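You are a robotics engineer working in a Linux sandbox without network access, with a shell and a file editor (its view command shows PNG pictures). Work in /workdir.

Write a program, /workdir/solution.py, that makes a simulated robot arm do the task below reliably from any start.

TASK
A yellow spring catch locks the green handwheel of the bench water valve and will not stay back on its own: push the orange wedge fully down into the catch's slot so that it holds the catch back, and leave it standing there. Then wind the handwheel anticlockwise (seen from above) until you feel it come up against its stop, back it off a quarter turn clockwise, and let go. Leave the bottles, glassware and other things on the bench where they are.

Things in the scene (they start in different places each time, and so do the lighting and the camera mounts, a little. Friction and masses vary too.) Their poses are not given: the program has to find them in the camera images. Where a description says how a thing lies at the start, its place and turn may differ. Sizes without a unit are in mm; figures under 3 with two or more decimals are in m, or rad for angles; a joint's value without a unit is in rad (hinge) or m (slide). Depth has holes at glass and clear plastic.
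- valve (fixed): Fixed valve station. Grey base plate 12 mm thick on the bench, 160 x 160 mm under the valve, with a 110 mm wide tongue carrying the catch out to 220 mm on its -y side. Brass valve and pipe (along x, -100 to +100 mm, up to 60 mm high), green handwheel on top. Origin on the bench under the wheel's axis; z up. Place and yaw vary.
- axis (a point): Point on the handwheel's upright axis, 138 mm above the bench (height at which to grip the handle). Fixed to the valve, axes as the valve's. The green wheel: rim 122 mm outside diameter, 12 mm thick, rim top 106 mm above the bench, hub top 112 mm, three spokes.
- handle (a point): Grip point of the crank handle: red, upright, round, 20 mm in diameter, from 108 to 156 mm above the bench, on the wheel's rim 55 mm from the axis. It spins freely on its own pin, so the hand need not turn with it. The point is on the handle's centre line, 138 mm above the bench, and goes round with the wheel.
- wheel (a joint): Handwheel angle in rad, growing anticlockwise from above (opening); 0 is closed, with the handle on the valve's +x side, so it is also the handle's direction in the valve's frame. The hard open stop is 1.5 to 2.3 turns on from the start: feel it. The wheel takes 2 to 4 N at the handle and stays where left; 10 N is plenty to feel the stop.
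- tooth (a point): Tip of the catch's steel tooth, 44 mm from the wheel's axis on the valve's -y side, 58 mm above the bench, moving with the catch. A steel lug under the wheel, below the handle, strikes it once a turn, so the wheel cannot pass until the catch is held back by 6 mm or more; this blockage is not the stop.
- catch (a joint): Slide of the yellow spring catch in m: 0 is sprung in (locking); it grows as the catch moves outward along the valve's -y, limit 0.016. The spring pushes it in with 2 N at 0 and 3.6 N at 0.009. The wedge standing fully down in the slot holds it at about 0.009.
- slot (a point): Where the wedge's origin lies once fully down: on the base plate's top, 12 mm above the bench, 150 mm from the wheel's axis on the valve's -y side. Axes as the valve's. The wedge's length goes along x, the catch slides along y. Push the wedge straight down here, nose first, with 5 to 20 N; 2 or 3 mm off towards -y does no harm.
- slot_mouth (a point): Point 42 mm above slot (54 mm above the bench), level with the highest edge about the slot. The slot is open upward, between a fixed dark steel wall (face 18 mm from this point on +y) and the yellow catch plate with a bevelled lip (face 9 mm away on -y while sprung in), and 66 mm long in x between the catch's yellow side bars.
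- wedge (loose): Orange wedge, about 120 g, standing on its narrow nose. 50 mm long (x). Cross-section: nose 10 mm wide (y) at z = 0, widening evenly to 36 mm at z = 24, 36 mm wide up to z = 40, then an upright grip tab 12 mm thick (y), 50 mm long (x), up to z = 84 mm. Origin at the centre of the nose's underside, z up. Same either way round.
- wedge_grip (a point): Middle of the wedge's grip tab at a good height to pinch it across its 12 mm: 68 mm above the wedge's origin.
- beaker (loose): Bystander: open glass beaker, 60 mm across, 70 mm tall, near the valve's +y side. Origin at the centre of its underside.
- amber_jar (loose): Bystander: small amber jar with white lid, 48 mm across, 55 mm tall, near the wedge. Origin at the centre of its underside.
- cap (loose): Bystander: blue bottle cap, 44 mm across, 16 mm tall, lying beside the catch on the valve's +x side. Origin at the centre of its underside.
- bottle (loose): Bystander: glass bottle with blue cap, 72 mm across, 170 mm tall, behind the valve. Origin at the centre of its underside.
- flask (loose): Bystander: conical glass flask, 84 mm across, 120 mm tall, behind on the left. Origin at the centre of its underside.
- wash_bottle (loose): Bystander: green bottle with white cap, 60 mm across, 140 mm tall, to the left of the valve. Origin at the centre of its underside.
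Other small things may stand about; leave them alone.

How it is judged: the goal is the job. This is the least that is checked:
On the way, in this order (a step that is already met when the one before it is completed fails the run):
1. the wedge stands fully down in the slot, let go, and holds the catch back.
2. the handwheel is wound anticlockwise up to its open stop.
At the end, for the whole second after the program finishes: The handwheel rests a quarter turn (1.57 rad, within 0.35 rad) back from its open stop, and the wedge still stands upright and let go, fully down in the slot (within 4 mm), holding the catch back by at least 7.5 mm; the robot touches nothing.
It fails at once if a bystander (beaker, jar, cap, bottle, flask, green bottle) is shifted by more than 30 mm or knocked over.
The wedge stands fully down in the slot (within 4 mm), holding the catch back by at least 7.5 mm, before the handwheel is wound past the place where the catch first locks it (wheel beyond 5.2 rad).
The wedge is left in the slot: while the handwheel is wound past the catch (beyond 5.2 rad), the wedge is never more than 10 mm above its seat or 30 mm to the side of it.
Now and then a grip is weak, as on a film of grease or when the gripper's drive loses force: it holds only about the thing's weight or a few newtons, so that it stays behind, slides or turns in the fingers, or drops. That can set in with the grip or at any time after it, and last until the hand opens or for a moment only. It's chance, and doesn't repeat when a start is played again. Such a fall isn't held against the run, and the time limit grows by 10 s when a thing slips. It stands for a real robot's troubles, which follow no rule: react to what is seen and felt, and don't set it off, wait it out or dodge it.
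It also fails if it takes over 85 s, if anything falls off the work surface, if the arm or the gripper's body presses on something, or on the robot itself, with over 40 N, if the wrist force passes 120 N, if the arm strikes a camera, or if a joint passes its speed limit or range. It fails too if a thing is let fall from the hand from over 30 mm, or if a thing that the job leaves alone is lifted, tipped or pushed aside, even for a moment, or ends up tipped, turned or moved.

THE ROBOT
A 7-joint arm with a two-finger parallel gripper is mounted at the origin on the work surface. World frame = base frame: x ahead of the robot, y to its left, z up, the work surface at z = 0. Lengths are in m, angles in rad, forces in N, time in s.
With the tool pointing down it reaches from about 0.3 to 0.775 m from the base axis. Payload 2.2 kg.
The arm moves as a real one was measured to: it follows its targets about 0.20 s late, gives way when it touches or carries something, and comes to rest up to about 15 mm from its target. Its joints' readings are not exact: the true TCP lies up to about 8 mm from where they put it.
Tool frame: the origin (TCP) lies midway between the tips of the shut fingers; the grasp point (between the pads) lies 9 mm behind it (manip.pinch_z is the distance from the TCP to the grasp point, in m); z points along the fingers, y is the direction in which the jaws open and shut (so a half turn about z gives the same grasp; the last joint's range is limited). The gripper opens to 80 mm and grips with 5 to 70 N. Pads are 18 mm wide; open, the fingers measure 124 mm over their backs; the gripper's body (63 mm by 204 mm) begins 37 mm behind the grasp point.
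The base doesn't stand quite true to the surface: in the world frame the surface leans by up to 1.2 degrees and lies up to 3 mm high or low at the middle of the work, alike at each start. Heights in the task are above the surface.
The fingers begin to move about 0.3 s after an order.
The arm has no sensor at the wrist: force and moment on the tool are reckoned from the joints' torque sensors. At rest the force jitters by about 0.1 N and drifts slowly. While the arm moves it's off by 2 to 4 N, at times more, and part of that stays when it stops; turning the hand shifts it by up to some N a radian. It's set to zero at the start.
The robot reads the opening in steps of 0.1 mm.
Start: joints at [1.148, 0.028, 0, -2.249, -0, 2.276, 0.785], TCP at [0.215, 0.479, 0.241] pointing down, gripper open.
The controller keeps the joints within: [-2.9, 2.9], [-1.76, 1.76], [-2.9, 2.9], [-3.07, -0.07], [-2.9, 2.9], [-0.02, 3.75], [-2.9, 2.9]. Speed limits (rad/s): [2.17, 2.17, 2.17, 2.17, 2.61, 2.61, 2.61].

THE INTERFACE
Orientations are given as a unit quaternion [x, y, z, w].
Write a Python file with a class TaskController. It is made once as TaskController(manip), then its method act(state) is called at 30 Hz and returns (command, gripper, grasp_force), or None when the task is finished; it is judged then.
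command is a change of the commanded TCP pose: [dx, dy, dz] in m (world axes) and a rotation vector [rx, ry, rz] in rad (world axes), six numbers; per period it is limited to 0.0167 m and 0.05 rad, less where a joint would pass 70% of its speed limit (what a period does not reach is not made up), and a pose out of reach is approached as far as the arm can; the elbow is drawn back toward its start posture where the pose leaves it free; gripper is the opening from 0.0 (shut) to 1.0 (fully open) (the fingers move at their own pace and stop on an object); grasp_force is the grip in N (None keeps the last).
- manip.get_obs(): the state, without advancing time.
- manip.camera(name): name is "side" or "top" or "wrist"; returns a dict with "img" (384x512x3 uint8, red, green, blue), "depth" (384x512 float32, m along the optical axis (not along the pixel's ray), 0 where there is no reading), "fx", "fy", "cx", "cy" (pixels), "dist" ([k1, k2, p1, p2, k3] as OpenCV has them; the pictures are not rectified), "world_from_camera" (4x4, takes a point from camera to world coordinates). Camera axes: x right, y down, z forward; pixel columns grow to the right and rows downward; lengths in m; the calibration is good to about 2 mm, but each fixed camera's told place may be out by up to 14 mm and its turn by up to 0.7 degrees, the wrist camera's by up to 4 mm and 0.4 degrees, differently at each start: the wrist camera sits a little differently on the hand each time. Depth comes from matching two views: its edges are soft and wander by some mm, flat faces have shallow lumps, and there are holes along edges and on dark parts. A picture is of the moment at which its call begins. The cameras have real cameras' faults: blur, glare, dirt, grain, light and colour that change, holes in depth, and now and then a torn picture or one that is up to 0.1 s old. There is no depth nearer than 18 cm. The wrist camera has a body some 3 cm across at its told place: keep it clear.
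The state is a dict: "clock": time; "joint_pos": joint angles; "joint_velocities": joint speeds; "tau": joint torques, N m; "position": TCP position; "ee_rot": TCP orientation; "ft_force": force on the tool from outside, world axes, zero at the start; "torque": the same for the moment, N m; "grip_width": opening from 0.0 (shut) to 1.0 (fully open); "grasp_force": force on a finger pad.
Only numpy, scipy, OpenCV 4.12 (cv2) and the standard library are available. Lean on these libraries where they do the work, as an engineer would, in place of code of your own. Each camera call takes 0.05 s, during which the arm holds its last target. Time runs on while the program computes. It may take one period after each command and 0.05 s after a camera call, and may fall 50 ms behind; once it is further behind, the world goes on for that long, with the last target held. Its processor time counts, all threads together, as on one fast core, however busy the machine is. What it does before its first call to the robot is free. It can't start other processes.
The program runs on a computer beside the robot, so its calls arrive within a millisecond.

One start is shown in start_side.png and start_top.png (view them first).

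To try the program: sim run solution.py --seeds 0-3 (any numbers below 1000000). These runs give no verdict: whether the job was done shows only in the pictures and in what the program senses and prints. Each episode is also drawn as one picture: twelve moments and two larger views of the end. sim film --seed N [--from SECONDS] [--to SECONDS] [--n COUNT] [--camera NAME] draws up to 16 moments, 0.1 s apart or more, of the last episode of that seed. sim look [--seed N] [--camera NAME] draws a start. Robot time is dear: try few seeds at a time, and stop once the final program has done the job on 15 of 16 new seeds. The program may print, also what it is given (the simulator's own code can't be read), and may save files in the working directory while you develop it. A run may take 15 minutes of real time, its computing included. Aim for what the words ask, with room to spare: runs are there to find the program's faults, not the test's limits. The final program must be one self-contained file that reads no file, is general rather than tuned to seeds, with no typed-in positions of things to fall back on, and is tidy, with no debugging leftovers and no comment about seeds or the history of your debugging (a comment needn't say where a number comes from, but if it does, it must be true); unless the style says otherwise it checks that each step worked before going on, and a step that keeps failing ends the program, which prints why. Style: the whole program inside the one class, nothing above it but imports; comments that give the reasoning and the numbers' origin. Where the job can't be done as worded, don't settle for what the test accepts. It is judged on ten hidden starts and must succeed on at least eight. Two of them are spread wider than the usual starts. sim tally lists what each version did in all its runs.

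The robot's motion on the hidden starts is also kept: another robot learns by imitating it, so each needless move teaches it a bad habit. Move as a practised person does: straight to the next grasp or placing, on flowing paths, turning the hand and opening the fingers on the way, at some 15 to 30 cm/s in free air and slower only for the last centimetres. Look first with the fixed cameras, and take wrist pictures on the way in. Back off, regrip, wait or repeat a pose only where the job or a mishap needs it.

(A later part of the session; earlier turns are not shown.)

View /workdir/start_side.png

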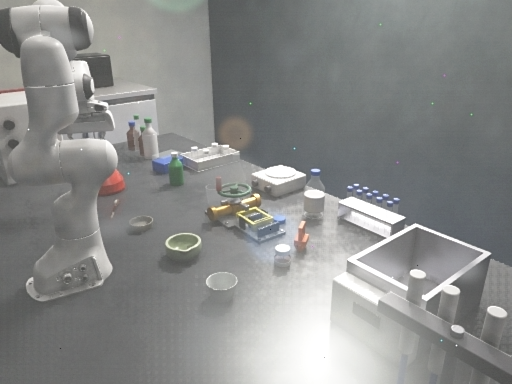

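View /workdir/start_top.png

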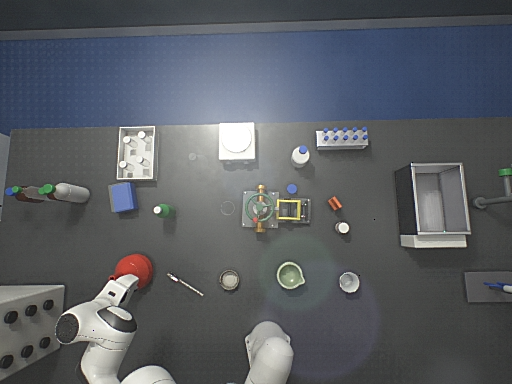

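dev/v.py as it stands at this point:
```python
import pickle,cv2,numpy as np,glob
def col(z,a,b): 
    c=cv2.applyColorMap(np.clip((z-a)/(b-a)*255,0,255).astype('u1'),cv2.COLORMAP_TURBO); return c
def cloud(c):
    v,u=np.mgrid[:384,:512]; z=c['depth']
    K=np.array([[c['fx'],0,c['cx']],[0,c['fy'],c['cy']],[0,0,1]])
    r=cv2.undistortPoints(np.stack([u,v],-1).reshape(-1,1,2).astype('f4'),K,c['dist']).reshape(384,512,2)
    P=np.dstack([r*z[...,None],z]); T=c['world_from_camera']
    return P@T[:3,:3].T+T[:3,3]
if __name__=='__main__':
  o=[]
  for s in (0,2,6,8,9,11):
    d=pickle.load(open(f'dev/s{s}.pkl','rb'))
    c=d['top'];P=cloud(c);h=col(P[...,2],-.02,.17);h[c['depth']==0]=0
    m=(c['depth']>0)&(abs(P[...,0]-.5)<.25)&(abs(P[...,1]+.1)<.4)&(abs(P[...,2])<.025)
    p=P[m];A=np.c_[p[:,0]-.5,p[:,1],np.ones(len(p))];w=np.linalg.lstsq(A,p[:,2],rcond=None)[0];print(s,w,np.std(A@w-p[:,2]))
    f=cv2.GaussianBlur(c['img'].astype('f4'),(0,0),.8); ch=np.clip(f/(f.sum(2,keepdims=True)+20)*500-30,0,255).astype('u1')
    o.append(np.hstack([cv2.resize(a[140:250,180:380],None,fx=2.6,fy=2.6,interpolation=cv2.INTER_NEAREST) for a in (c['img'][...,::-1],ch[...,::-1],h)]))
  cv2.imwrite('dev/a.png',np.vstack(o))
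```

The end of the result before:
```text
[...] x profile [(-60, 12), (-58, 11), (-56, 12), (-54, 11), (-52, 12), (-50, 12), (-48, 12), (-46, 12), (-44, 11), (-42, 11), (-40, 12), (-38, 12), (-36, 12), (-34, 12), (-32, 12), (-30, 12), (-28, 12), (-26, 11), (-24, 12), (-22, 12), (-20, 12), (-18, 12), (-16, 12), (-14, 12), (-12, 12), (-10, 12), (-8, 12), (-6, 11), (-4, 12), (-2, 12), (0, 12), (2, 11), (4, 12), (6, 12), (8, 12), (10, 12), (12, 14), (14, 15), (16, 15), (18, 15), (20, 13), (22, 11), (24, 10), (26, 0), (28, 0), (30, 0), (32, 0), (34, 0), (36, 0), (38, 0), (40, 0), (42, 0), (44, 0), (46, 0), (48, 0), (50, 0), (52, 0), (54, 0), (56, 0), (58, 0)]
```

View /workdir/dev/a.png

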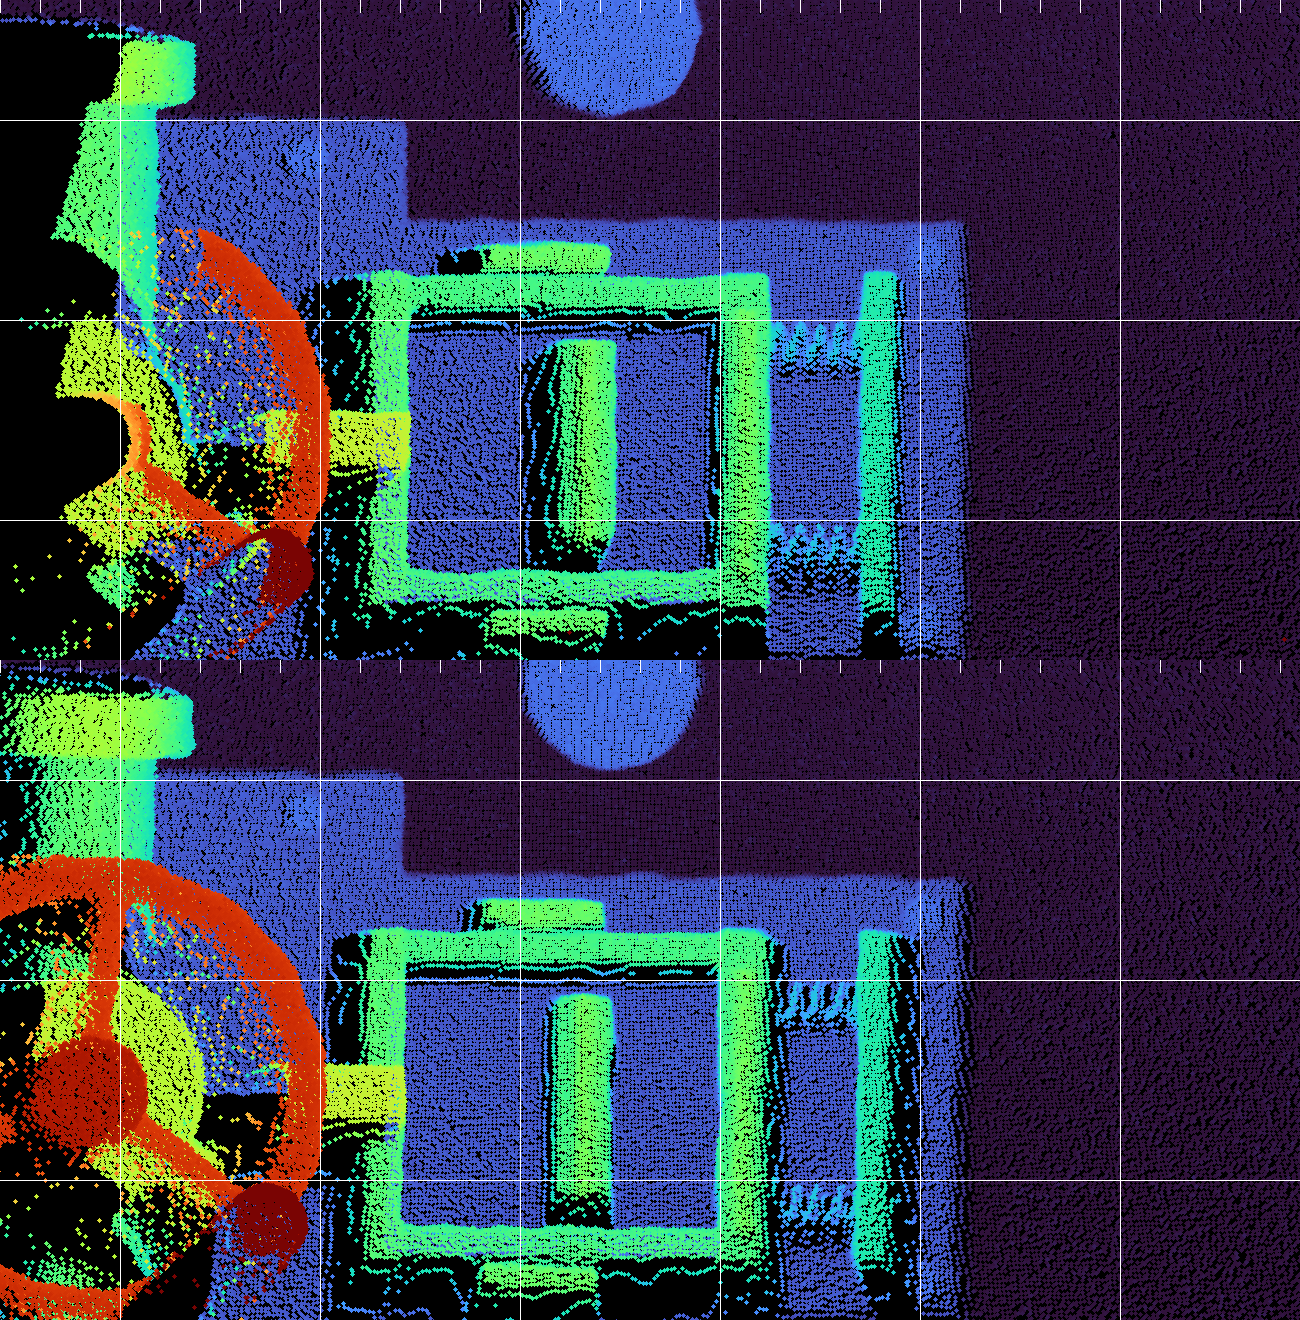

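```bash
cd /workdir; cat > dev/v4.py <<'E'
import sys; sys.path.insert(0,'dev')
from v import *
from scipy.optimize import least_squares
from scipy.spatial.transform import Rotation as R
log,pics=pickle.load(open('dev/ex.pkl','rb'))
np.set_printoptions(precision=3,suppress=True,linewidth=200)
t=np.array([l[0]['clock'] for l in log]);P=np.array([l[0]['position'] for l in log]);C=np.array([l[1] for l in log])
def sim(w):
    d,tau,fr,m=w; tt=np.arange(0,t[-1],.004); c=np.stack([np.interp(tt-d,t,C[:,k]) for k in range(3)],1)
    x=P[0].copy();v=np.zeros(3);o=[]
    for ci in c:
        e=ci-x; n=np.linalg.norm(e); vd=e*max(0,1-fr/max(n,1e-9))/tau
        v+=(vd-v)*min(1,.004/m); x=x+v*.004;o.append(x)
    o=np.array(o);return np.stack([np.interp(t,tt,o[:,k]) for k in range(3)],1)
r=least_squares(lambda w:(sim(w)-P).ravel(),[.08,.1,.004,.03],x_scale=[.01,.01,.001,.01],bounds=(1e-4,1));print(r.x,np.std(r.fun))
def fing(c,st):
    T=np.eye(4);T[:3,:3]=R.from_quat(st['ee_rot']).as_matrix();T[:3,3]=st['position']
    X=np.linalg.inv(T)@c['world_from_camera']
    m=cv2.medianBlur((c['depth']==0).astype('u1'),5)
    o=[]
    for v in range(310,380,10):
        row=m[v];l=np.nonzero(row[:278])[0];r=np.nonzero(row[278:])[0]
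        if len(l) and len(r): o.append((l[-1]+r[0]+278)/2)
    return X[:3,3]*1e3,np.array(o)
for t_,st,c in pics: print(t_,*fing(c,st))
im=[]
for s in (0,2,6,8,9,11):
    d=pickle.load(open(f'dev/s{s}.pkl','rb'));print(s,*fing(d['wrist'],d['state']))
    i=d['wrist']['img'][270:,:,::-1].copy();cs,_=cv2.findContours((d['wrist']['depth'][270:]==0).astype('u1'),0,1)
    cv2.drawContours(i,[c for c in cs if len(c)>50],-1,(0,0,255));im.append(i)
cv2.imwrite('dev/a.png',cv2.resize(np.vstack(im),None,fx=2,fy=2))
E
python3 dev/v4.py
```

View /workdir/dev/a.png

```text
[0.069 0.153 0.004 0.086] 0.004693108297774456
mv [ 77.201  -6.489 -92.014] [278.  278.5 278.  278.5 279.5 280.  281. ]
mv [ 77.201  -6.484 -92.014] [278.5 278.  278.5 278.  279.5 280.  280.5]
mv [ 77.201  -6.484 -92.013] [278.  278.  278.  277.5 279.5 280.  280. ]
mv [ 77.201  -6.486 -92.013] [278.  278.  278.  278.5 279.5 280.  280. ]
mv [ 77.201  -6.483 -92.013] [277.5 278.  277.5 278.5 279.5 280.5 280.5]
mv [ 77.2    -6.485 -92.013] [278.  278.  278.  279.  279.5 280.  280.5]
mv [ 77.201  -6.484 -92.015] [278.5 278.  278.  278.5 280.  279.5 280. ]
mv [ 77.202  -6.484 -92.015] [278.  278.5 278.  278.  279.  280.5 280.5]
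a [ 77.202  -6.484 -92.015] [278.5 278.  278.  278.  279.  280.  280.5]
b [ 77.202  -6.485 -92.015] [278.  278.  277.5 278.  279.  280.  280. ]
c [ 77.199  -6.485 -92.012] [279.  277.5 277.5 278.  279.5 280.  281. ]
d [ 77.201  -6.485 -92.014] [278.  277.5 277.5 278.5 279.5 280.  280.5]
e [ 77.201  -6.484 -92.012] [277.5 277.5 277.5 277.5 277.5 277.5 277.5]
0 [ 77.201  -6.483 -92.013] [278.  277.5 278.  278.5 279.  279.  280.5]
2 [ 77.195  -6.484 -92.025] [275.5 275.  274.  274.5 275.  276.  275.5]
6 [ 77.201  -6.485 -92.017] [278.5 276.5 277.5 278.5 279.  279.  280. ]
8 [ 77.195  -6.489 -92.024] [269.  268.5 269.5 269.  270.5 270.5 269.5]
9 [ 77.197  -6.482 -92.017] [279.  278.5 279.  278.5 278.5 279.5 281.5]
11 [ 77.201  -6.486 -92.03 ] [277.5 277.  275.5 275.5 276.5 278.5 279. ]
```

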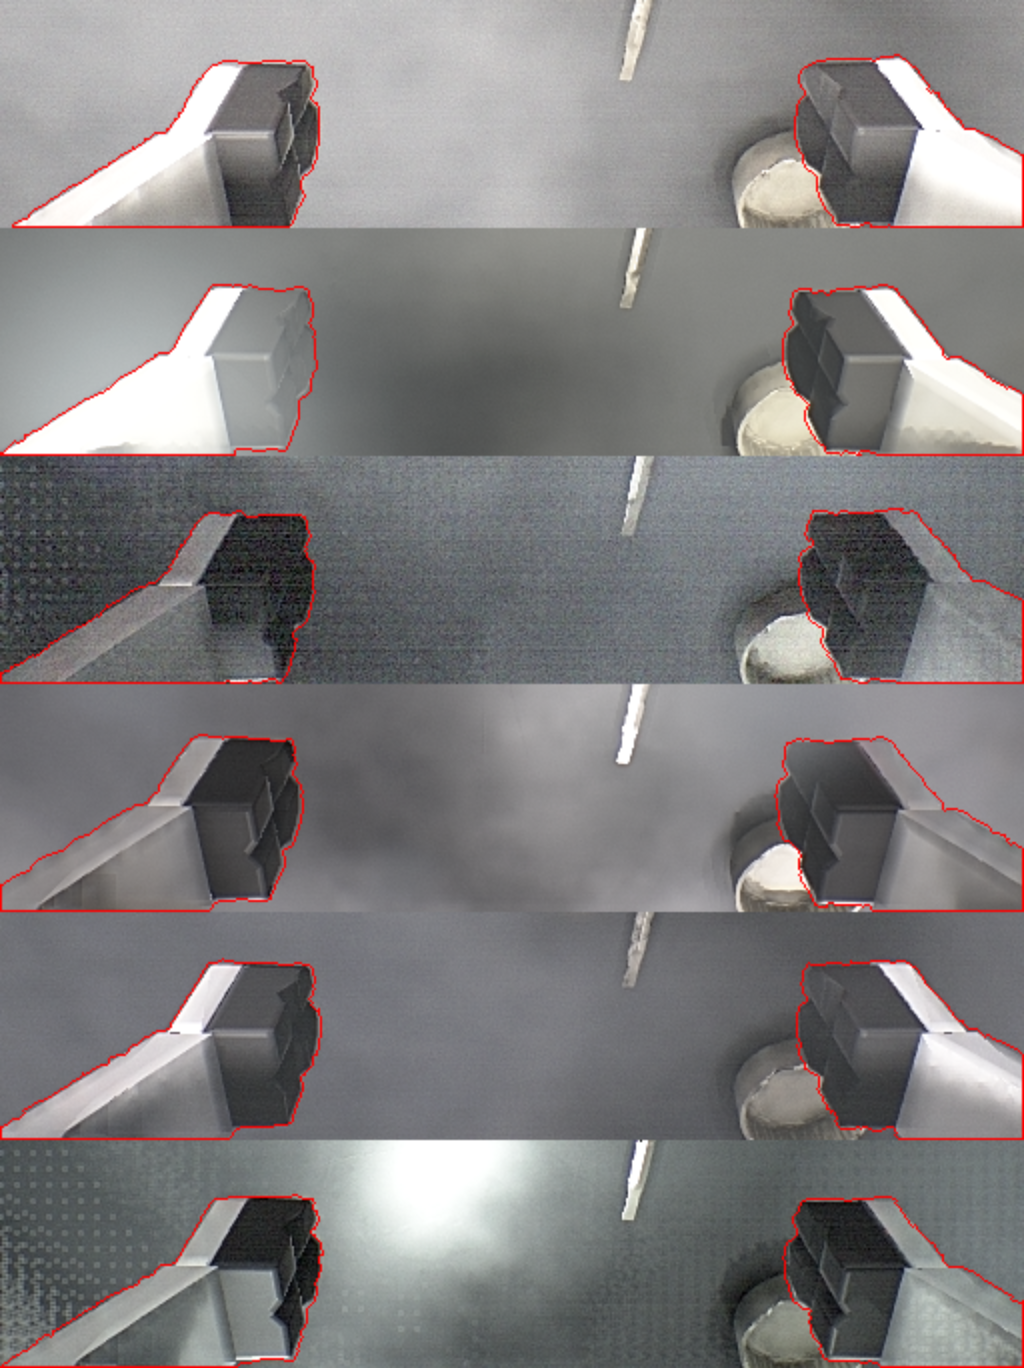

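```bash
cd /workdir; cat > solution.py <<'E'
from collections import deque
from types import SimpleNamespace

import cv2
import numpy as np
from scipy.optimize import least_squares
from scipy.spatial.transform import Rotation


class TaskController:
    """Wedges the valve's catch back, winds the wheel to its stop and backs it off a quarter turn.

    The job is one generator, `job`, that moves a reference pose and yields once per period;
    `act` makes the arm follow that reference. Units are m, rad, N and s. Sizes are from the
    task's description unless a comment says that they were measured.
    """

    class Mishap(Exception):
        """A step went wrong in a way that another try may mend."""

    class GiveUp(Exception):
        """The job cannot be finished."""

    UP = np.array([0.0, 0.0, 1.0])

    # The arm.
    LAG = 0.22              # measured delay between target and motion
    MAX_STEP = 0.0166       # just under the limits for one period
    MAX_TURN = 0.049
    ACCEL = 0.7
    TURN_RATE = 1.2
    TURN_ACCEL = 3.0
    STROKE = 0.080
    GRIP_FORCE = 50.0

    # The valve, in its own frame.
    CRANK = 0.055
    HANDLE_HEIGHT = 0.138
    HANDLE_WIDTH = 0.020
    SLOT = np.array([0.0, -0.150, 0.012])
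    CATCH_TRAVEL = 0.009
    # Footprints (centre x, y, half sizes x, y) of the parts whose tops are about 50 mm high,
    # measured in wrist depth pictures: the catch's four bars; the wall and the two guides.
    CATCH_BARS = np.array([[0, -75, 41, 4], [0, -165, 41, 6],
                           [37, -120, 4, 50], [-37, -120, 4, 50]]) / 1000
    FIXED_BARS = np.array([[0, -125, 25, 7], [45, -115, 4, 15], [-45, -115, 4, 15]]) / 1000

    # The wedge.
    TAB_WIDTH = 0.012
    TAB_GRIP = 0.070        # 2 mm above the suggested place, for more room over the wheel's rim

    TRIES = 4

    def __init__(self, manip):
        self.manip = manip
        self.steps = self.job()
        self.state = None
        self.rays = {}
        self.camera_shift = 0.0
        self.bench = np.zeros(3)        # the bench is z = bench . (x, y, 1)
        self.opening = self.STROKE
        self.velocity = np.zeros(3)
        self.spin = np.zeros(3)
        self.trim = np.zeros(6)
        self.free = np.ones(6)          # 1 for each axis on which the arm's error is trimmed out
        self.error = np.zeros(6)
        self.history = deque(maxlen=30)
        self.pictured_at = -np.inf

    # ---------------------------------------------------------------- following the reference

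    def act(self, state):
        first = self.state is None
        self.dt = 1 / 30 if first else min(state["clock"] - self.now, 0.1)
        self.state, self.now = state, state["clock"]
        self.tcp, self.tcp_rot = np.array(state["position"]), Rotation.from_quat(state["ee_rot"])
        self.width = state["grip_width"] * self.STROKE
        if first:
            self.ref, self.ref_rot = self.tcp.copy(), self.tcp_rot
            self.sent, self.sent_rot = self.tcp.copy(), self.tcp_rot
        try:
            next(self.steps)
        except StopIteration:
            return None
        except self.GiveUp as reason:
            print(f"Giving up: {reason}")
            return None
        return self.command(), self.opening / self.STROKE, self.GRIP_FORCE

    def command(self):
        """Step towards the reference, plus a trim for the joints' friction.

        The trim integrates the gap between the hand and where the reference was one lag ago.
        It is frozen on the axes on which the hand is meant to give way.
        """
        self.history.append((self.now, self.ref.copy(), self.ref_rot))
        times = np.array([h[0] for h in self.history])
        then = self.now - self.LAG
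        due = [np.interp(then, times, axis) for axis in np.array([h[1] for h in self.history]).T]
        due_rot = self.history[np.argmin(abs(times - then))][2]
        self.error = np.r_[due - self.tcp, (due_rot * self.tcp_rot.inv()).as_rotvec()]
        gain = np.repeat([3.5, 1.5], 3)
        bound = np.repeat([0.02, 0.04], 3)
        self.trim = np.clip(self.trim + self.free * gain * self.error * self.dt, -bound, bound)

        step = self.limited(self.ref + self.trim[:3] - self.sent, self.MAX_STEP)
        wanted_rot = Rotation.from_rotvec(self.trim[3:]) * self.ref_rot
        turn = self.limited((wanted_rot * self.sent_rot.inv()).as_rotvec(), self.MAX_TURN)
        self.sent = self.sent + step
        self.sent_rot = Rotation.from_rotvec(turn) * self.sent_rot
        return np.r_[step, turn]

    @staticmethod
    def limited(vector, length):
        return vector * min(1.0, length / max(np.linalg.norm(vector), 1e-12))

    @staticmethod
    def wrapped(angle, period=2 * np.pi):
        return (angle + period / 2) % period - period / 2

    def steer(self, point, rot, speed, end_speed=0.0):
        """Advance the reference one period towards a pose, with limited acceleration."""
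        gap = point - self.ref
        distance = np.linalg.norm(gap)
        # Braking at 70% of the limit leaves some acceleration for steering.
        speed = min(speed, np.sqrt(end_speed ** 2 + 1.4 * self.ACCEL * distance))
        wanted = gap / max(distance, 1e-9) * (speed if end_speed else min(speed, 10 * distance))
        self.velocity += self.limited(wanted - self.velocity, self.ACCEL * self.dt)
        self.ref = self.ref + self.velocity * self.dt

        turn = (rot * self.ref_rot.inv()).as_rotvec()
        rate = min(self.TURN_RATE, np.sqrt(1.4 * self.TURN_ACCEL * np.linalg.norm(turn)))
        self.spin += self.limited(self.limited(8 * turn, rate) - self.spin, self.TURN_ACCEL * self.dt)
        self.ref_rot = Rotation.from_rotvec(self.spin * self.dt) * self.ref_rot

    def move(self, goal, speed, corner=0.0, end_speed=0.0, watch=None):
        """Head for goal(), a pose that may be refined on the way by watch().

        With a corner, the move ends that far before the goal and the next one rounds it off.
        """
        while True:
            if watch:
                watch()
            point, rot = goal()
            distance = np.linalg.norm(point - self.ref)
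            angle = (rot * self.ref_rot.inv()).magnitude()
            if distance < max(corner, 0.002) and angle < (0.3 if corner else 0.02):
                return
            # A long turn on a short way sets the pace, so that both end together.
            pace = max(distance * self.TURN_RATE / max(angle, 1e-6), 0.03)
            self.steer(point, rot, min(speed, pace), end_speed if distance > corner else 0.0)
            yield

    def hold(self, until, timeout, goal=None, watch=None):
        """Stay at the goal, or in place, until a condition holds. Returns whether it did."""
        here = (self.ref + self.velocity * np.linalg.norm(self.velocity) / self.ACCEL / 1.4, self.ref_rot)
        deadline = self.now + timeout
        while not until():
            if self.now > deadline:
                return False
            if watch:
                watch()
            self.steer(*(goal() if goal else here), 0.1)
            yield
        return True

    def pause(self, seconds):
        yield from self.hold(lambda: False, seconds)

    def hand_down(self, yaw):
        """The hand square to the bench, with its camera on the side to which yaw points."""
        return self.level(yaw) * Rotation.from_euler("x", np.pi)

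    def close_on(self, thickness, goal):
        """Shut the fingers and check that they stop on something of the right thickness."""
        self.opening = 0.0
        yield from self.hold(lambda: self.width < thickness + 0.004 and self.state["grasp_force"] > 20
                             or self.width < thickness - 0.005, 1.6, goal)
        self.check_grip(thickness)

    def check_grip(self, thickness):
        if abs(self.width - thickness) > 0.005:
            raise self.Mishap(f"the fingers are {self.width * 1000:.0f} mm apart "
                              f"instead of {thickness * 1000:.0f} mm")

    def relax(self):
        """Bring the target back to where the hand is, so that it stops pressing."""
        self.ref = self.tcp.copy()
        self.velocity[:] = 0
        self.trim[:3] = 0
        self.history.clear()

    # ---------------------------------------------------------------- seeing

    def level(self, yaw):
        """The orientation of a thing that stands on the bench."""
        return Rotation.from_rotvec([self.bench[1], -self.bench[0], 0]) * Rotation.from_euler("z", yaw)

    def on_bench(self, point, height=0.0):
        return np.array([point[0], point[1], self.bench @ (point[0], point[1], 1) + height])

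    @staticmethod
    def yaw_of(rot):
        x = rot.apply([1, 0, 0])
        return np.arctan2(x[1], x[0])

    def picture(self, name):
        """Take a picture. Returns its points in the world, their heights and their colours."""
        shot = self.manip.camera(name)
        wrist = name == "wrist"
        stride = 2 if wrist else 1      # at close range, every other pixel is plenty
        if name not in self.rays:
            v, u = np.mgrid[0:384:stride, 0:512:stride]
            self.rays[name] = self.rays_of(shot, np.c_[u.ravel(), v.ravel()])
        pose = shot["world_from_camera"]
        origin = pose[:3, 3] + wrist * self.camera_shift * self.tcp_rot.apply([0, 1, 0])
        depth = shot["depth"][::stride, ::stride].ravel()
        points = (self.rays[name] * depth[:, None]) @ pose[:3, :3].T + origin
        reach = np.hypot(points[:, 0], points[:, 1])
        keep = (depth > 0) & (points[:, 0] > 0.1) & (reach > 0.25) & (reach < 0.85)
        colours = cv2.blur(shot["img"], (3, 3)) if wrist else cv2.GaussianBlur(shot["img"], (3, 3), 0.6)
        points, colours = points[keep], colours[::stride, ::stride].reshape(-1, 3)[keep].astype(float)
        self.pictured_at = self.now

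        # Fit the bench anew in each picture: heights above it are free of most calibration errors.
        basis = np.c_[points[:, :2], np.ones(len(points))]
        heights = points[:, 2] - basis @ self.bench
        low = np.flatnonzero(abs(heights) < 0.04)[::7]
        if len(low) < 200:
            return None
        plane = self.bench + (0, 0, np.percentile(heights[low], 25 if wrist else 50))
        for band in (0.005, 0.003, 0.002) if wrist else (0.02, 0.012, 0.01):
            flat = low[abs(points[low, 2] - basis[low] @ plane) < band]
            plane = np.linalg.lstsq(basis[flat], points[flat, 2], rcond=None)[0]
        # The bench is grey, which gives the white balance.
        grey = np.median(colours[flat], axis=0) + 10
        return SimpleNamespace(points=points, heights=points[:, 2] - basis @ plane, plane=plane,
                               colours=colours * grey.mean() / grey, noise=0.002 if wrist else 0.005)

    @staticmethod
    def rays_of(shot, pixels):
        matrix = np.array([[shot["fx"], 0, shot["cx"]], [0, shot["fy"], shot["cy"]], [0, 0, 1]])
        xy = cv2.undistortPoints(np.float32(pixels)[:, None], matrix, np.asarray(shot["dist"], float))
        return np.c_[xy[:, 0], np.ones(len(xy))]

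    def calibrate_wrist(self):
        """Find the wrist camera's sideways mounting error from the open fingers.

        They are too near for depth, so they show as two holes, and the middle of the gap
        between them must lie in the tool's plane y = 0.
        """
        shot = self.manip.camera("wrist")
        pose = shot["world_from_camera"]
        tcp = pose[:3, :3].T @ (self.tcp - pose[:3, 3])
        u, v = (tcp[:2] / tcp[2] * (shot["fx"], shot["fy"]) + (shot["cx"], shot["cy"])).astype(int)
        holes = cv2.medianBlur(np.uint8(shot["depth"] == 0), 5)[v - 10:v + 25]
        middles = [(np.flatnonzero(row[:u])[-1] + u + np.flatnonzero(row[u:])[0]) / 2
                   for row in holes if row[:u].any() and row[u:].any()]
        if middles:
            seen = pose[:3, :3] @ self.rays_of(shot, [(np.median(middles), v)])[0] * tcp[2] + pose[:3, 3]
            shift = -self.tcp_rot.inv().apply(seen - self.tcp)[1]
            if abs(shift) < 0.006:      # more than the mount can be out means a bad picture
                self.camera_shift = shift

    def wrist_view(self, interval=0.2):
        """A wrist picture, unless one was taken a moment ago."""
        return self.picture("wrist") if self.now - self.pictured_at >= interval else None

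    @staticmethod
    def thinned(points, count):
        return points[np.linspace(0, len(points) - 1, min(count, len(points))).astype(int)]

    @staticmethod
    def orange(view):
        """Points of the wedge's colour. Green's place between blue and red tells it from the red
        handle (near 0) and from brass and yellow (above 0.6), however bright the light is."""
        red, green, blue = view.colours.T
        hue = (green - blue) / np.maximum(red - blue, 1)
        return (red - blue > 0.17 * red + 8) & (hue > 0.12) & (hue < 0.58) & (view.heights > 0.004)

    def valve_misfit(self, xy, on_rim, catch):
        """Distance in plan from points in the valve's frame to the rim or to the bars."""
        bars = np.r_[self.CATCH_BARS - (0, catch, 0, 0), self.FIXED_BARS]
        # The outlines are drawn 1.5 mm in, so that both edges of each part pull on the fit.
        to_bars = (abs(xy[..., None, :] - bars[:, :2]) - bars[:, 2:] + 0.0015).max(-1).min(-1)
        to_rim = abs(np.linalg.norm(xy, axis=-1) - self.CRANK) - 0.0045
        return np.maximum(np.where(on_rim, to_rim, to_bars), 0)

    def fit_valve(self, view, origin, yaw, search, catch=0.0):
        """Refine the valve's place and yaw in a view. Returns (origin, yaw), or None."""
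        rot = self.level(yaw)
        local = rot.inv().apply(view.points - origin)
        x, y, height = local[:, 0], local[:, 1], view.heights
        rim = (abs(height - 0.103) < 0.006 + view.noise) & (np.hypot(x, y) < 0.065 + search)
        bars = ((abs(height - 0.048) < 0.004 + view.noise) & ~self.orange(view)
                & (abs(x) < 0.05 + search) & (y < -0.065) & (y > -0.185 - search))
        if bars.sum() < (500 if view.noise < 0.003 else 40):
            return None
        chosen = np.r_[self.thinned(np.flatnonzero(bars), 400), self.thinned(np.flatnonzero(rim), 200)]
        xy, on_rim = local[chosen, :2], rim[chosen]

        # The bars are narrow, so a coarse search has to come before the least squares.
        steps = np.arange(-search, search + 1e-6, 0.004)
        shifts = np.stack(np.meshgrid(steps, steps), -1).reshape(-1, 2)
        cost = np.minimum(self.valve_misfit(xy[::6] - shifts[:, None], on_rim[::6], catch), 0.006).sum(1)

        def misfit(p):
            c, s = np.cos(p[2]), np.sin(p[2])
            return self.valve_misfit((xy - p[:2]) @ [[c, -s], [s, c]], on_rim, catch)

        fit = least_squares(misfit, np.r_[shifts[cost.argmin()], 0], loss="cauchy", f_scale=view.noise,
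                            x_scale=(0.001, 0.001, 0.01), ftol=1e-3, max_nfev=20)
        if np.mean(fit.fun < 1.5 * view.noise) < 0.7:
            return None
        origin = origin + rot.apply([fit.x[0], fit.x[1], 0])
        origin[2] = view.plane @ (origin[0], origin[1], 1)
        return origin, yaw + fit.x[2]

    def find_valve(self, view):
        """Search a whole view for the wheel's rim, then round it for the catch."""
        cell = 0.004
        rim = view.points[abs(view.heights - 0.103) < 0.012, :2]
        counts, xs, ys = np.histogram2d(*rim.T, bins=(np.arange(0.1, 0.9, cell), np.arange(-0.9, 0.9, cell)))
        radius = np.hypot(*np.mgrid[-22:23, -22:23]) * cell
        # The ring must be clear outside, or any flat top of that height would do as well.
        ring = 1.0 * (abs(radius - self.CRANK) < 0.007) - 1.0 * (abs(radius - 0.078) < 0.008)
        score = cv2.filter2D(np.float32(counts > 0), -1, ring, borderType=cv2.BORDER_CONSTANT)
        i, j = np.unravel_index(score.argmax(), score.shape)
        origin = self.on_bench((xs[i] + cell / 2, ys[j] + cell / 2))

        offsets = (view.points - origin)[abs(view.heights - 0.048) < 0.012, :2]
        offsets = offsets[abs(np.linalg.norm(offsets, axis=1) - 0.14) < 0.05]
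        yaws = np.arange(-np.pi, np.pi, 0.03)
        hits = [np.sum(self.valve_misfit(offsets @ [[np.cos(a), -np.sin(a)], [np.sin(a), np.cos(a)]],
                                         False, 0.0) < 0.004) for a in yaws]
        return self.fit_valve(view, origin, yaws[np.argmax(hits)], 0.008)

    def handle_angle(self, view, origin, yaw):
        """The handle's direction in the valve's frame: it is all that stands above the hub."""
        local = self.level(yaw).inv().apply(view.points - origin)
        xy = local[(abs(view.heights - 0.14) < 0.023 - view.noise)
                   & (abs(np.hypot(local[:, 0], local[:, 1]) - self.CRANK) < 0.018), :2]
        if len(xy) < (25 if view.noise < 0.003 else 4):
            return None
        xy = self.thinned(xy, 150)
        angles = np.arange(0, 2 * np.pi, 0.01)
        centres = self.CRANK * np.c_[np.cos(angles), np.sin(angles)]
        # Points on its side count as much as those on its top, as long as they are within it.
        outside = np.linalg.norm(xy - centres[:, None], axis=-1) - self.HANDLE_WIDTH / 2 + 0.002
        return angles[np.clip(outside, 0, 0.006).sum(1).argmin()]

    @staticmethod
    def wedge_misfit(local):
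        """Signed distance, near enough, from points in the wedge's frame to its surface."""
        x, y, z = abs(local[..., 0]), abs(local[..., 1]), local[..., 2]
        taper = ((y - 0.005) * 24 - z * 13) / np.hypot(24, 13)      # 13 mm wider over 24 mm
        body = np.maximum.reduce([-z, z - 0.040, y - 0.018, taper])
        tab = np.maximum.reduce([0.020 - z, z - 0.084, y - 0.006])
        return np.maximum(np.minimum(body, tab), x - 0.025)

    def fit_wedge(self, points, origin, rot, noise, upright):
        """Refine the wedge's pose. Returns (origin, rot, share of the points that agree)."""
        middle = np.array([0, 0, 0.04])
        local = rot.inv().apply(self.thinned(points, 300) - origin) - middle
        axes = [0, 1, 5] if upright else list(range(6))

        def change(p):
            full = np.zeros(6)
            full[axes] = p
            return full[:3], Rotation.from_rotvec(full[3:])

        def misfit(p):
            shift, turn = change(p)
            return self.wedge_misfit((local - shift) @ turn.as_matrix() + middle)

        fit = least_squares(misfit, np.zeros(len(axes)), loss="soft_l1", f_scale=noise / 2,
                            x_scale=np.repeat([0.01, 0.3], 3)[axes], ftol=1e-3, max_nfev=25)
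        shift, turn = change(fit.x)
        return (origin + rot.apply(middle + shift - turn.apply(middle)), rot * turn,
                np.mean(abs(fit.fun) < noise))

    def fit_standing_wedge(self, view, points, yaws):
        """The best fit to points of a wedge that stands on the bench."""
        x, y = np.median(points[:, :2], axis=0)
        origin = np.array([x, y, view.plane @ (x, y, 1)])
        return max((self.fit_wedge(points, origin, self.level(yaw), view.noise, True) for yaw in yaws),
                   key=lambda fit: fit[2])

    def orange_blobs(self, view):
        """Clusters of orange points that are no wider than the wedge, the fullest first."""
        points = view.points[self.orange(view) & (view.heights < 0.14)]
        if not len(points):
            return []
        cells = ((points[:, :2] - points[:, :2].min(0)) / 0.01).astype(int)
        grid = np.zeros(cells.max(0) + 1, np.uint8)
        grid[tuple(cells.T)] = 1
        count, labels = cv2.connectedComponents(grid)
        blobs = [points[labels[tuple(cells.T)] == k] for k in range(1, count)]
        return sorted((b for b in blobs if len(b) >= 15 and np.ptp(b[:, :2], axis=0).max() < 0.12),
                      key=len, reverse=True)

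    def survey(self):
        """Find the valve, the handle and the wedge in the fixed cameras."""
        for name in ("top", "top", "top", "side", "side"):
            view = self.picture(name)
            yield
            if view is None:
                continue
            self.bench = view.plane
            valve = self.find_valve(view)
            angle = valve and self.handle_angle(view, *valve)
            if angle is None:
                continue
            # The brass pipe can pass for orange in warm light.
            blobs = [b for b in self.orange_blobs(view) if np.linalg.norm((b.mean(0) - valve[0])[:2]) > 0.13]
            for blob in blobs[:3]:
                origin, rot, share = self.fit_standing_wedge(view, blob, np.arange(4) * np.pi / 4)
                if share > 0.5 and np.percentile(blob[:, 2], 90) - origin[2] > 0.05:
                    self.valve, self.valve_yaw = valve
                    self.wheel = angle
                    self.wedge, self.wedge_rot = origin, rot
                    return
        raise self.GiveUp("the fixed cameras do not show the valve, its handle and the wedge")

    @staticmethod
    def consensus(sightings):
        """The median of the last three sightings, which outvotes a late or torn picture."""
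        return np.median(sightings[-3:], axis=0) if len(sightings) > 2 else np.array(sightings[-1])

    def sight_valve(self, view, sightings, catch):
        """Update the valve's pose from a wrist view. Returns this view's own fit, or None."""
        fit = self.fit_valve(view, self.valve, self.valve_yaw, 0.012 if sightings else 0.032, catch)
        if fit:
            sightings.append(np.r_[fit[0], fit[1], view.plane[:2]])
            agreed = self.consensus(sightings)
            self.valve, self.valve_yaw = agreed[:3], agreed[3]
            self.bench = np.r_[agreed[4:], agreed[2] - agreed[4:] @ agreed[:2]]
        return fit

    def at_valve(self, local):
        return self.valve + self.level(self.valve_yaw).apply(local)

    # ---------------------------------------------------------------- the wedge

    def grip_offset(self):
        """How far along the tab to grip, so that the gripper's body misses the handle.

        With the wedge seated the body is lower than the handle's top, 63 mm thick, and
        reaches to 48 mm from the wheel's axis.
        """
        x, y = self.CRANK * np.cos(self.wheel), self.CRANK * np.sin(self.wheel)
        room = 0.016**2 - max(y + 0.048, 0) ** 2        # the handle's radius and 6 mm to spare
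        if room <= 0:
            return 0.0
        return -np.sign(x) * np.clip(0.0315 + np.sqrt(room) - abs(x), 0, 0.013)

    def pick_wedge(self):
        """Come down on the wedge, looking at it on the way, and pinch its tab."""
        # Of the two ways round, take the one that leaves the smaller turn to the slot.
        yaw = self.valve_yaw + self.wrapped(self.yaw_of(self.wedge_rot) - self.valve_yaw, np.pi)
        self.offset = self.grip_offset()
        sightings = []

        def pose(above):
            grip = [self.offset, 0, self.TAB_GRIP - self.manip.pinch_z + above]
            return self.wedge + self.level(yaw).apply(grip), self.hand_down(yaw)

        def watch():
            nonlocal yaw
            gap = self.tcp - self.wedge
            # Lower than this, the wedge is too near for depth.
            view = np.linalg.norm(gap[:2]) < 0.07 and gap[2] > 0.135 and self.wrist_view()
            if not view:
                return
            points = view.points[self.orange(view)]
            points = points[np.linalg.norm((points - self.wedge)[:, :2], axis=1) < 0.07]
            if len(points) < 100:
                return
            origin, rot, share = self.fit_standing_wedge(view, points, [yaw] if sightings else [yaw - 0.4, yaw + 0.4])
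            if share > 0.7:
                sightings.append(np.r_[origin, yaw + self.wrapped(self.yaw_of(rot) - yaw, np.pi), view.plane[:2]])
                agreed = self.consensus(sightings)
                self.wedge, yaw = agreed[:3], agreed[3]
                self.bench = np.r_[agreed[4:], agreed[2] - agreed[4:] @ agreed[:2]]

        self.opening = 0.05
        yield from self.move(lambda: pose(0.16), 0.3, corner=0.05, end_speed=0.1, watch=watch)
        yield from self.move(lambda: pose(0.085), 0.15, corner=0.02, end_speed=0.1, watch=watch)
        if not (yield from self.hold(lambda: sightings, 1.0, lambda: pose(0.11), watch)):
            raise self.Mishap("the wrist camera does not show the wedge standing where it was")
        yield from self.move(lambda: pose(0.02), 0.15, corner=0.01, end_speed=0.08, watch=watch)
        yield from self.move(lambda: pose(0.0), 0.08)
        yield from self.hold(lambda: np.linalg.norm(self.tcp - pose(0.0)[0]) < 0.004, 1.0, lambda: pose(0.0))
        yield from self.close_on(self.TAB_WIDTH, lambda: pose(0.0))
        # The pads centre the tab sideways; along it and in height it stays as it was met.
        self.held = self.tcp_rot.inv().apply(self.wedge - self.tcp) * (1, 0, 1)

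    def slot_pose(self, above):
        """The hand's pose with the wedge's nose this far above its seat."""
        rot = self.hand_down(self.valve_yaw)
        # 1 mm towards the catch, which yields, rather than towards the wall, which does not.
        return self.at_valve(self.SLOT + (0, -0.001, above)) - rot.apply(self.held), rot

    def carry_wedge(self):
        """Lift the wedge over the jar and the catch, and bring its nose to the slot's mouth."""
        sightings = []

        def watch():
            self.check_grip(self.TAB_WIDTH)
            gap = self.tcp - self.at_valve(self.SLOT)
            view = np.linalg.norm(gap[:2]) < 0.09 and gap[2] > 0.122 and self.wrist_view()
            if view:
                self.sight_valve(view, sightings, 0.0)

        lifted = (self.ref + 0.095 * self.UP, self.ref_rot)
        yield from self.move(lambda: lifted, 0.2, corner=0.045, end_speed=0.15, watch=watch)
        yield from self.move(lambda: self.slot_pose(0.09), 0.22, corner=0.015, end_speed=0.03, watch=watch)
        if not (yield from self.hold(lambda: len(sightings) > 1, 2.0, lambda: self.slot_pose(0.09), watch)):
            raise self.GiveUp("the wrist camera does not show the catch")
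        # The mouth is 42 mm above the seat; the nose goes in only once it is in line.
        yield from self.move(lambda: self.slot_pose(0.048), 0.1, corner=0.006, end_speed=0.04, watch=watch)
        yield from self.hold(lambda: np.linalg.norm((self.tcp - self.slot_pose(0.06)[0])[:2]) < 0.003, 1.0,
                             lambda: self.slot_pose(0.048), watch)

    def press_wedge(self):
        """Push straight down until the wedge is felt to bottom out, then let go."""
        unloaded = self.state["ft_force"][2]
        seat = self.slot_pose(0.0)[0][2]
        heights = deque(maxlen=6)
        deadline = self.now + 4.0
        while self.now < deadline:
            self.check_grip(self.TAB_WIDTH)
            above = self.tcp[2] - seat
            push = self.state["ft_force"][2] - unloaded
            heights.append(above)
            # Once the taper is in the slot, the slot guides the hand.
            self.free[:] = above > 0.03
            if push > 11 and np.ptp(heights) < 0.0006 or above < -0.008:
                break
            # Ease off as the push nears 15 N, in the middle of the range that the task allows.
            speed = np.clip(0.004 * (15 - push), -0.02, 0.05 if self.ref[2] - seat > 0.005 else 0.025)
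            point, rot = self.slot_pose(0.0)
            self.velocity[2] = -speed
            self.steer(np.r_[point[:2], self.ref[2] - speed / 10], rot, 0.06)
            yield
        yield from self.let_go(0.045)

    def let_go(self, opening):
        self.free[:] = 0
        self.relax()
        self.opening = opening
        start = self.width
        yield from self.hold(lambda: self.width > min(start + 0.012, opening - 0.002), 1.5)
        self.free[:] = 1

    # ---------------------------------------------------------------- the wheel

    def on_crank(self, angle):
        """The handle's place relative to the wheel's axis."""
        return self.level(self.valve_yaw).apply([self.CRANK * np.cos(angle), self.CRANK * np.sin(angle), 0])

    def handle_pose(self, above):
        axis = self.at_valve([0, 0, self.HANDLE_HEIGHT - self.manip.pinch_z + above])
        return axis + self.on_crank(self.wheel), self.hand_down(self.valve_yaw)

    def sight_wheel(self, view, sightings):
        """Update the valve's pose and the wheel's angle. Returns the view's fit and angle."""
        fit = self.sight_valve(view, sightings, self.CATCH_TRAVEL)
        angle = fit and self.handle_angle(view, *fit)
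        if angle is not None:
            self.wheel += self.wrapped(angle - self.wheel)
        return fit, angle

    def wedge_seated(self, view, fit):
        """Whether the wedge stands on its seat, where it cannot help holding the catch back.

        None if the view does not tell.
        """
        rot = self.level(fit[1])
        seat = fit[0] + rot.apply(self.SLOT)
        points = view.points[self.orange(view) & (view.heights > 0.045)]
        points = points[np.linalg.norm((points - seat)[:, :2], axis=1) < 0.045]
        if len(points) < 100:
            return None
        origin, seen_rot, share = self.fit_wedge(points, seat, rot, view.noise, False)
        x, y, z = rot.inv().apply(origin + seen_rot.apply([0, 0, 0.04]) - seat) - (0, 0, 0.04)
        lean = np.linalg.norm((rot.inv() * seen_rot).as_rotvec()[:2])
        self.note("seat", x, y, z, lean, share, len(points))
        return bool(share > 0.6 and abs(x) < 0.011 and abs(y) < 0.004 and z < 0.003 and lean < 0.1)

    def note(self, *args):
        pass

    def cross_to_handle(self):
        """Rise from the wedge and swing over the handle, checking the wedge's seat on the way."""
        sightings, verdicts = [], []

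        def watch():
            view = self.tcp[2] - self.valve[2] > 0.165 and self.wrist_view()
            fit = view and self.sight_wheel(view, sightings)[0]
            if fit and not any(verdicts):
                verdict = self.wedge_seated(view, fit)
                if verdict is not None:
                    verdicts.append(verdict)

        over_slot = (self.on_bench(self.ref, 0.215), self.ref_rot)
        yield from self.move(lambda: over_slot, 0.25, corner=0.055, end_speed=0.15)
        yield from self.move(lambda: self.handle_pose(0.09), 0.2, corner=0.025, end_speed=0.05, watch=watch)
        yield from self.hold(lambda: any(verdicts) or len(verdicts) > 1, 1.5,
                             lambda: (self.at_valve([0, -0.08, 0.22]), self.ref_rot), watch)
        if not any(verdicts):
            raise self.Mishap("the wedge is not seen fully down in the slot")

    def grip_handle(self):
        self.opening = 0.05
        sightings = []

        def watch():
            view = self.tcp[2] - self.valve[2] > 0.195 and self.wrist_view()
            if view:
                self.sight_wheel(view, sightings)

        yield from self.move(lambda: self.handle_pose(0.035), 0.15, corner=0.012, end_speed=0.08)
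        yield from self.move(lambda: self.handle_pose(0.0), 0.09)
        yield from self.hold(lambda: np.linalg.norm(self.tcp - self.handle_pose(0.0)[0]) < 0.004, 1.0,
                             lambda: self.handle_pose(0.0))
        self.unloaded = np.array(self.state["ft_force"])
        self.free[:] = 0
        yield from self.close_on(self.HANDLE_WIDTH, lambda: self.handle_pose(0.0))
        # The hand will circle as the handle does, whatever small offset lies between them.
        self.hub = self.tcp - self.on_crank(self.wheel)
        self.lead = self.wheel
        self.rate = 0.0
        self.relax()

    def crank(self, rate):
        """One period of winding. Updates the wheel's angle and returns the force against it."""
        self.check_grip(self.HANDLE_WIDTH)
        x, y, _ = self.level(self.valve_yaw).inv().apply(self.tcp - self.hub)
        self.wheel += self.wrapped(np.arctan2(y, x) - self.wheel)
        self.rate += np.clip(rate - self.rate, -12 * self.dt, 12 * self.dt)
        self.lead += self.rate * self.dt
        self.ref = self.hub + self.on_crank(self.lead)
        forward = self.on_crank(self.wheel + np.pi / 2) / self.CRANK
        return (self.unloaded - self.state["ft_force"]) @ forward

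    def wind_to_stop(self, earliest):
        """Wind anticlockwise until the wheel stands still against a firm push."""
        angles = deque(maxlen=6)
        while True:
            rate = 2.8 if self.lead < earliest - 0.3 else 1.6
            force = self.crank(rate)
            angles.append(self.wheel)
            self.note("wind", self.wheel, self.lead, force)
            if force > 9 and len(angles) == 6 and np.ptp(angles) < 0.03:
                return
            if self.lead - self.wheel > 1.2:
                raise self.GiveUp("lead")
            yield

    def turn_to(self, target):
        self.lead, self.rate = self.wheel, 0.0
        deadline = self.now + 3.0
        while abs(target - self.wheel) > 0.04 and self.now < deadline:
            # Aim a little beyond by as much as the hand trails, which friction makes it do.
            gap = target - self.lead
            self.crank(np.clip(6 * gap + 3 * (target - self.wheel) * (abs(gap) < 0.3), -2.4, 2.4))
            self.note("back", self.wheel, self.lead, target)
            yield

    # ---------------------------------------------------------------- the job

    def job(self):
        self.calibrate_wrist()
        yield from self.survey()
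        yield from self.pick_wedge()
        yield from self.carry_wedge()
        yield from self.press_wedge()
        yield from self.cross_to_handle()
        yield from self.grip_handle()
        yield from self.wind_to_stop(self.wheel + 3 * np.pi)
        stop = self.wheel
        yield from self.turn_to(stop - np.pi / 2)
        yield from self.let_go(0.05)
        clear = (self.on_bench(self.ref, 0.225), self.ref_rot)
        yield from self.move(lambda: clear, 0.2)
        yield from self.pause(0.2)
        self.note("final", self.sight_wheel(self.picture("wrist"), []), self.wheel - stop)
E
cat > dev/harness.txt <<'E'


import pickle as _pk, time as _tm, traceback as _tb
_Base = TaskController
class _Spy:
    def __init__(s, m, o): s.m, s.o, s.pinch_z = m, o, m.pinch_z
    def get_obs(s): return s.m.get_obs()
    def camera(s, n):
        c = s.m.camera(n); s.o._pics.append((n, s.o.state, c, s.o._where())); return c
class TaskController(_Base):
    def __init__(s, m):
        s._pics, s._log, s._notes, s._last = [], [], [], None
        super().__init__(_Spy(m, s))
    def _where(s):
        g, n = s.steps, []
        while g is not None and hasattr(g, 'gi_code'):
            n.append(g.gi_code.co_name); g = g.gi_yieldfrom
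        return '/'.join(n[1:])
    def note(s, *a): s._notes.append((s.now,) + a)
    def fit_valve(s, *a, **k):
        r = super().fit_valve(*a, **k); s.note('valve', r, None if r is None else r[0] + s.level(r[1]).apply(s.SLOT)); return r
    def fit_wedge(s, p, *a, **k):
        r = super().fit_wedge(p, *a, **k); s.note('wedge', r[0], r[1].as_euler('ZYX'), r[2], len(p)); return r
    def handle_angle(s, *a):
        r = super().handle_angle(*a); s.note('handle', r); return r
    def act(s, st):
        t = _tm.process_time()
        try: r = super().act(st)
        except Exception:
            print(_tb.format_exc()[-900:]); r = None
        s._log.append(dict(st, ref=s.ref.copy(), sent=s.sent.copy(), trim=s.trim.copy(), where=s._where(), opening=s.opening, cpu=_tm.process_time() - t, wheel=getattr(s, 'wheel', 0), err=s.error.copy()))
        if r is None:
            f = '/workdir/dev/run_%d.pkl' % _tm.time_ns()
            _pk.dump(dict(log=s._log, pics=s._pics, notes=s._notes, shift=s.camera_shift), open(f, 'wb')); print('LOG', f)
        return r
E
cat > dev/go.sh <<'E'
#!/bin/bash
# usage: go.sh seeds [extra file]
cd /workdir; cat solution.py dev/harness.txt $2 > dev/logged.py
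sim run dev/logged.py --seeds $1 > dev/out.txt 2>&1
awk '/^seed [0-9]+:/{s=$2; sub(":","",s)} /LOG/{system("mv " $2 " dev/r" s ".pkl")} !/LOG/{print}' dev/out.txt
E
chmod +x dev/go.sh
cat > dev/off.py <<'E'
import sys,pickle,time,numpy as np; sys.path.insert(0,'.')
from solution import *
np.set_printoptions(precision=4,suppress=True,linewidth=200)
class M:
    pinch_z=.0088
    def __init__(s,d): s.d=d
    def camera(s,n): return s.d[n]
for s in (0,2,6,8,9,11):
  d=pickle.load(open(f'dev/s{s}.pkl','rb'))
  for alt in ('top','top2','side'):
    e=dict(d);e['top']=d[alt]
    c=TaskController(M(e));st=d['state'];c.now=0;c.tcp=st['position'];c.tcp_rot=Rotation.from_quat(st['ee_rot'])
    t=time.time();c.calibrate_wrist()
    try: n=len(list(c.survey()))
    except Exception as x: print(s,alt,repr(x));continue
    print(s,alt,n,'%.2f'%(time.time()-t),'%.4f'%c.camera_shift,c.valve,'%.3f %.2f'%(c.valve_yaw,c.wheel),c.wedge,'%.2f'%c.wrapped(c.yaw_of(c.wedge_rot),np.pi))
E
python3 dev/off.py
```

```text
0 top 1 0.18 -0.0003 [0.5556 0.1388 0.0124] -0.289 4.14 [ 0.6127 -0.2147  0.0077] -0.92
0 top2 1 0.15 -0.0003 [0.5562 0.1387 0.0123] -0.293 4.12 [ 0.6131 -0.2147  0.0075] -0.95
0 side 1 0.16 -0.0003 [ 0.5388  0.1377 -0.0049] -0.269 4.08 [ 0.6024 -0.2116 -0.0114] -0.89
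2 top 1 0.14 0.0007 [0.5101 0.054  0.0106] -0.244 2.04 [ 0.5363 -0.2529  0.0067] 0.40
2 top2 1 0.11 0.0007 [0.5098 0.0543 0.0106] -0.238 2.07 [ 0.5338 -0.2535  0.0067] 0.60
2 side 1 0.16 0.0007 [0.5081 0.0613 0.0122] -0.251 2.12 [ 0.5337 -0.2393  0.0077] 0.60
6 top 1 0.14 -0.0003 [0.5274 0.0601 0.0025] -0.061 0.67 [ 0.5637 -0.4173  0.0017] -0.85
6 top2 1 0.13 -0.0003 [0.5277 0.0599 0.0028] -0.065 0.69 [ 0.5617 -0.4177  0.0021] -0.84
6 side GiveUp('the fixed cameras do not show the valve, its handle and the wedge')
8 top 1 0.14 0.0025 [0.4957 0.1409 0.0079] 0.175 1.80 [0.3028 0.5044 0.0121] 0.68
8 top2 1 0.14 0.0025 [0.4946 0.1415 0.0078] 0.178 1.74 [ 0.5464 -0.4086  0.0024] 0.41
8 side GiveUp('the fixed cameras do not show the valve, its handle and the wedge')
9 top 1 0.19 -0.0006 [0.5823 0.167  0.0043] 0.162 3.01 [ 0.5834 -0.1356  0.0016] -1.24
9 top2 1 0.12 -0.0006 [0.5823 0.1662 0.0039] 0.157 3.03 [ 0.583  -0.1349  0.0012] -1.29
9 side GiveUp('the fixed cameras do not show the valve, its handle and the wedge')
11 top 1 0.13 0.0000 [ 0.4788 -0.0055  0.0047] -0.281 1.13 [ 0.414  -0.4609  0.0013] -1.22
11 top2 1 0.13 0.0000 [ 0.4799 -0.0056  0.0048] -0.295 1.17 [ 0.4126 -0.4617  0.0013] -1.30
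11 side 1 0.15 0.0000 [ 0.4937 -0.0026  0.0135] -0.284 1.21 [ 0.4307 -0.4555  0.0079] -1.32
```

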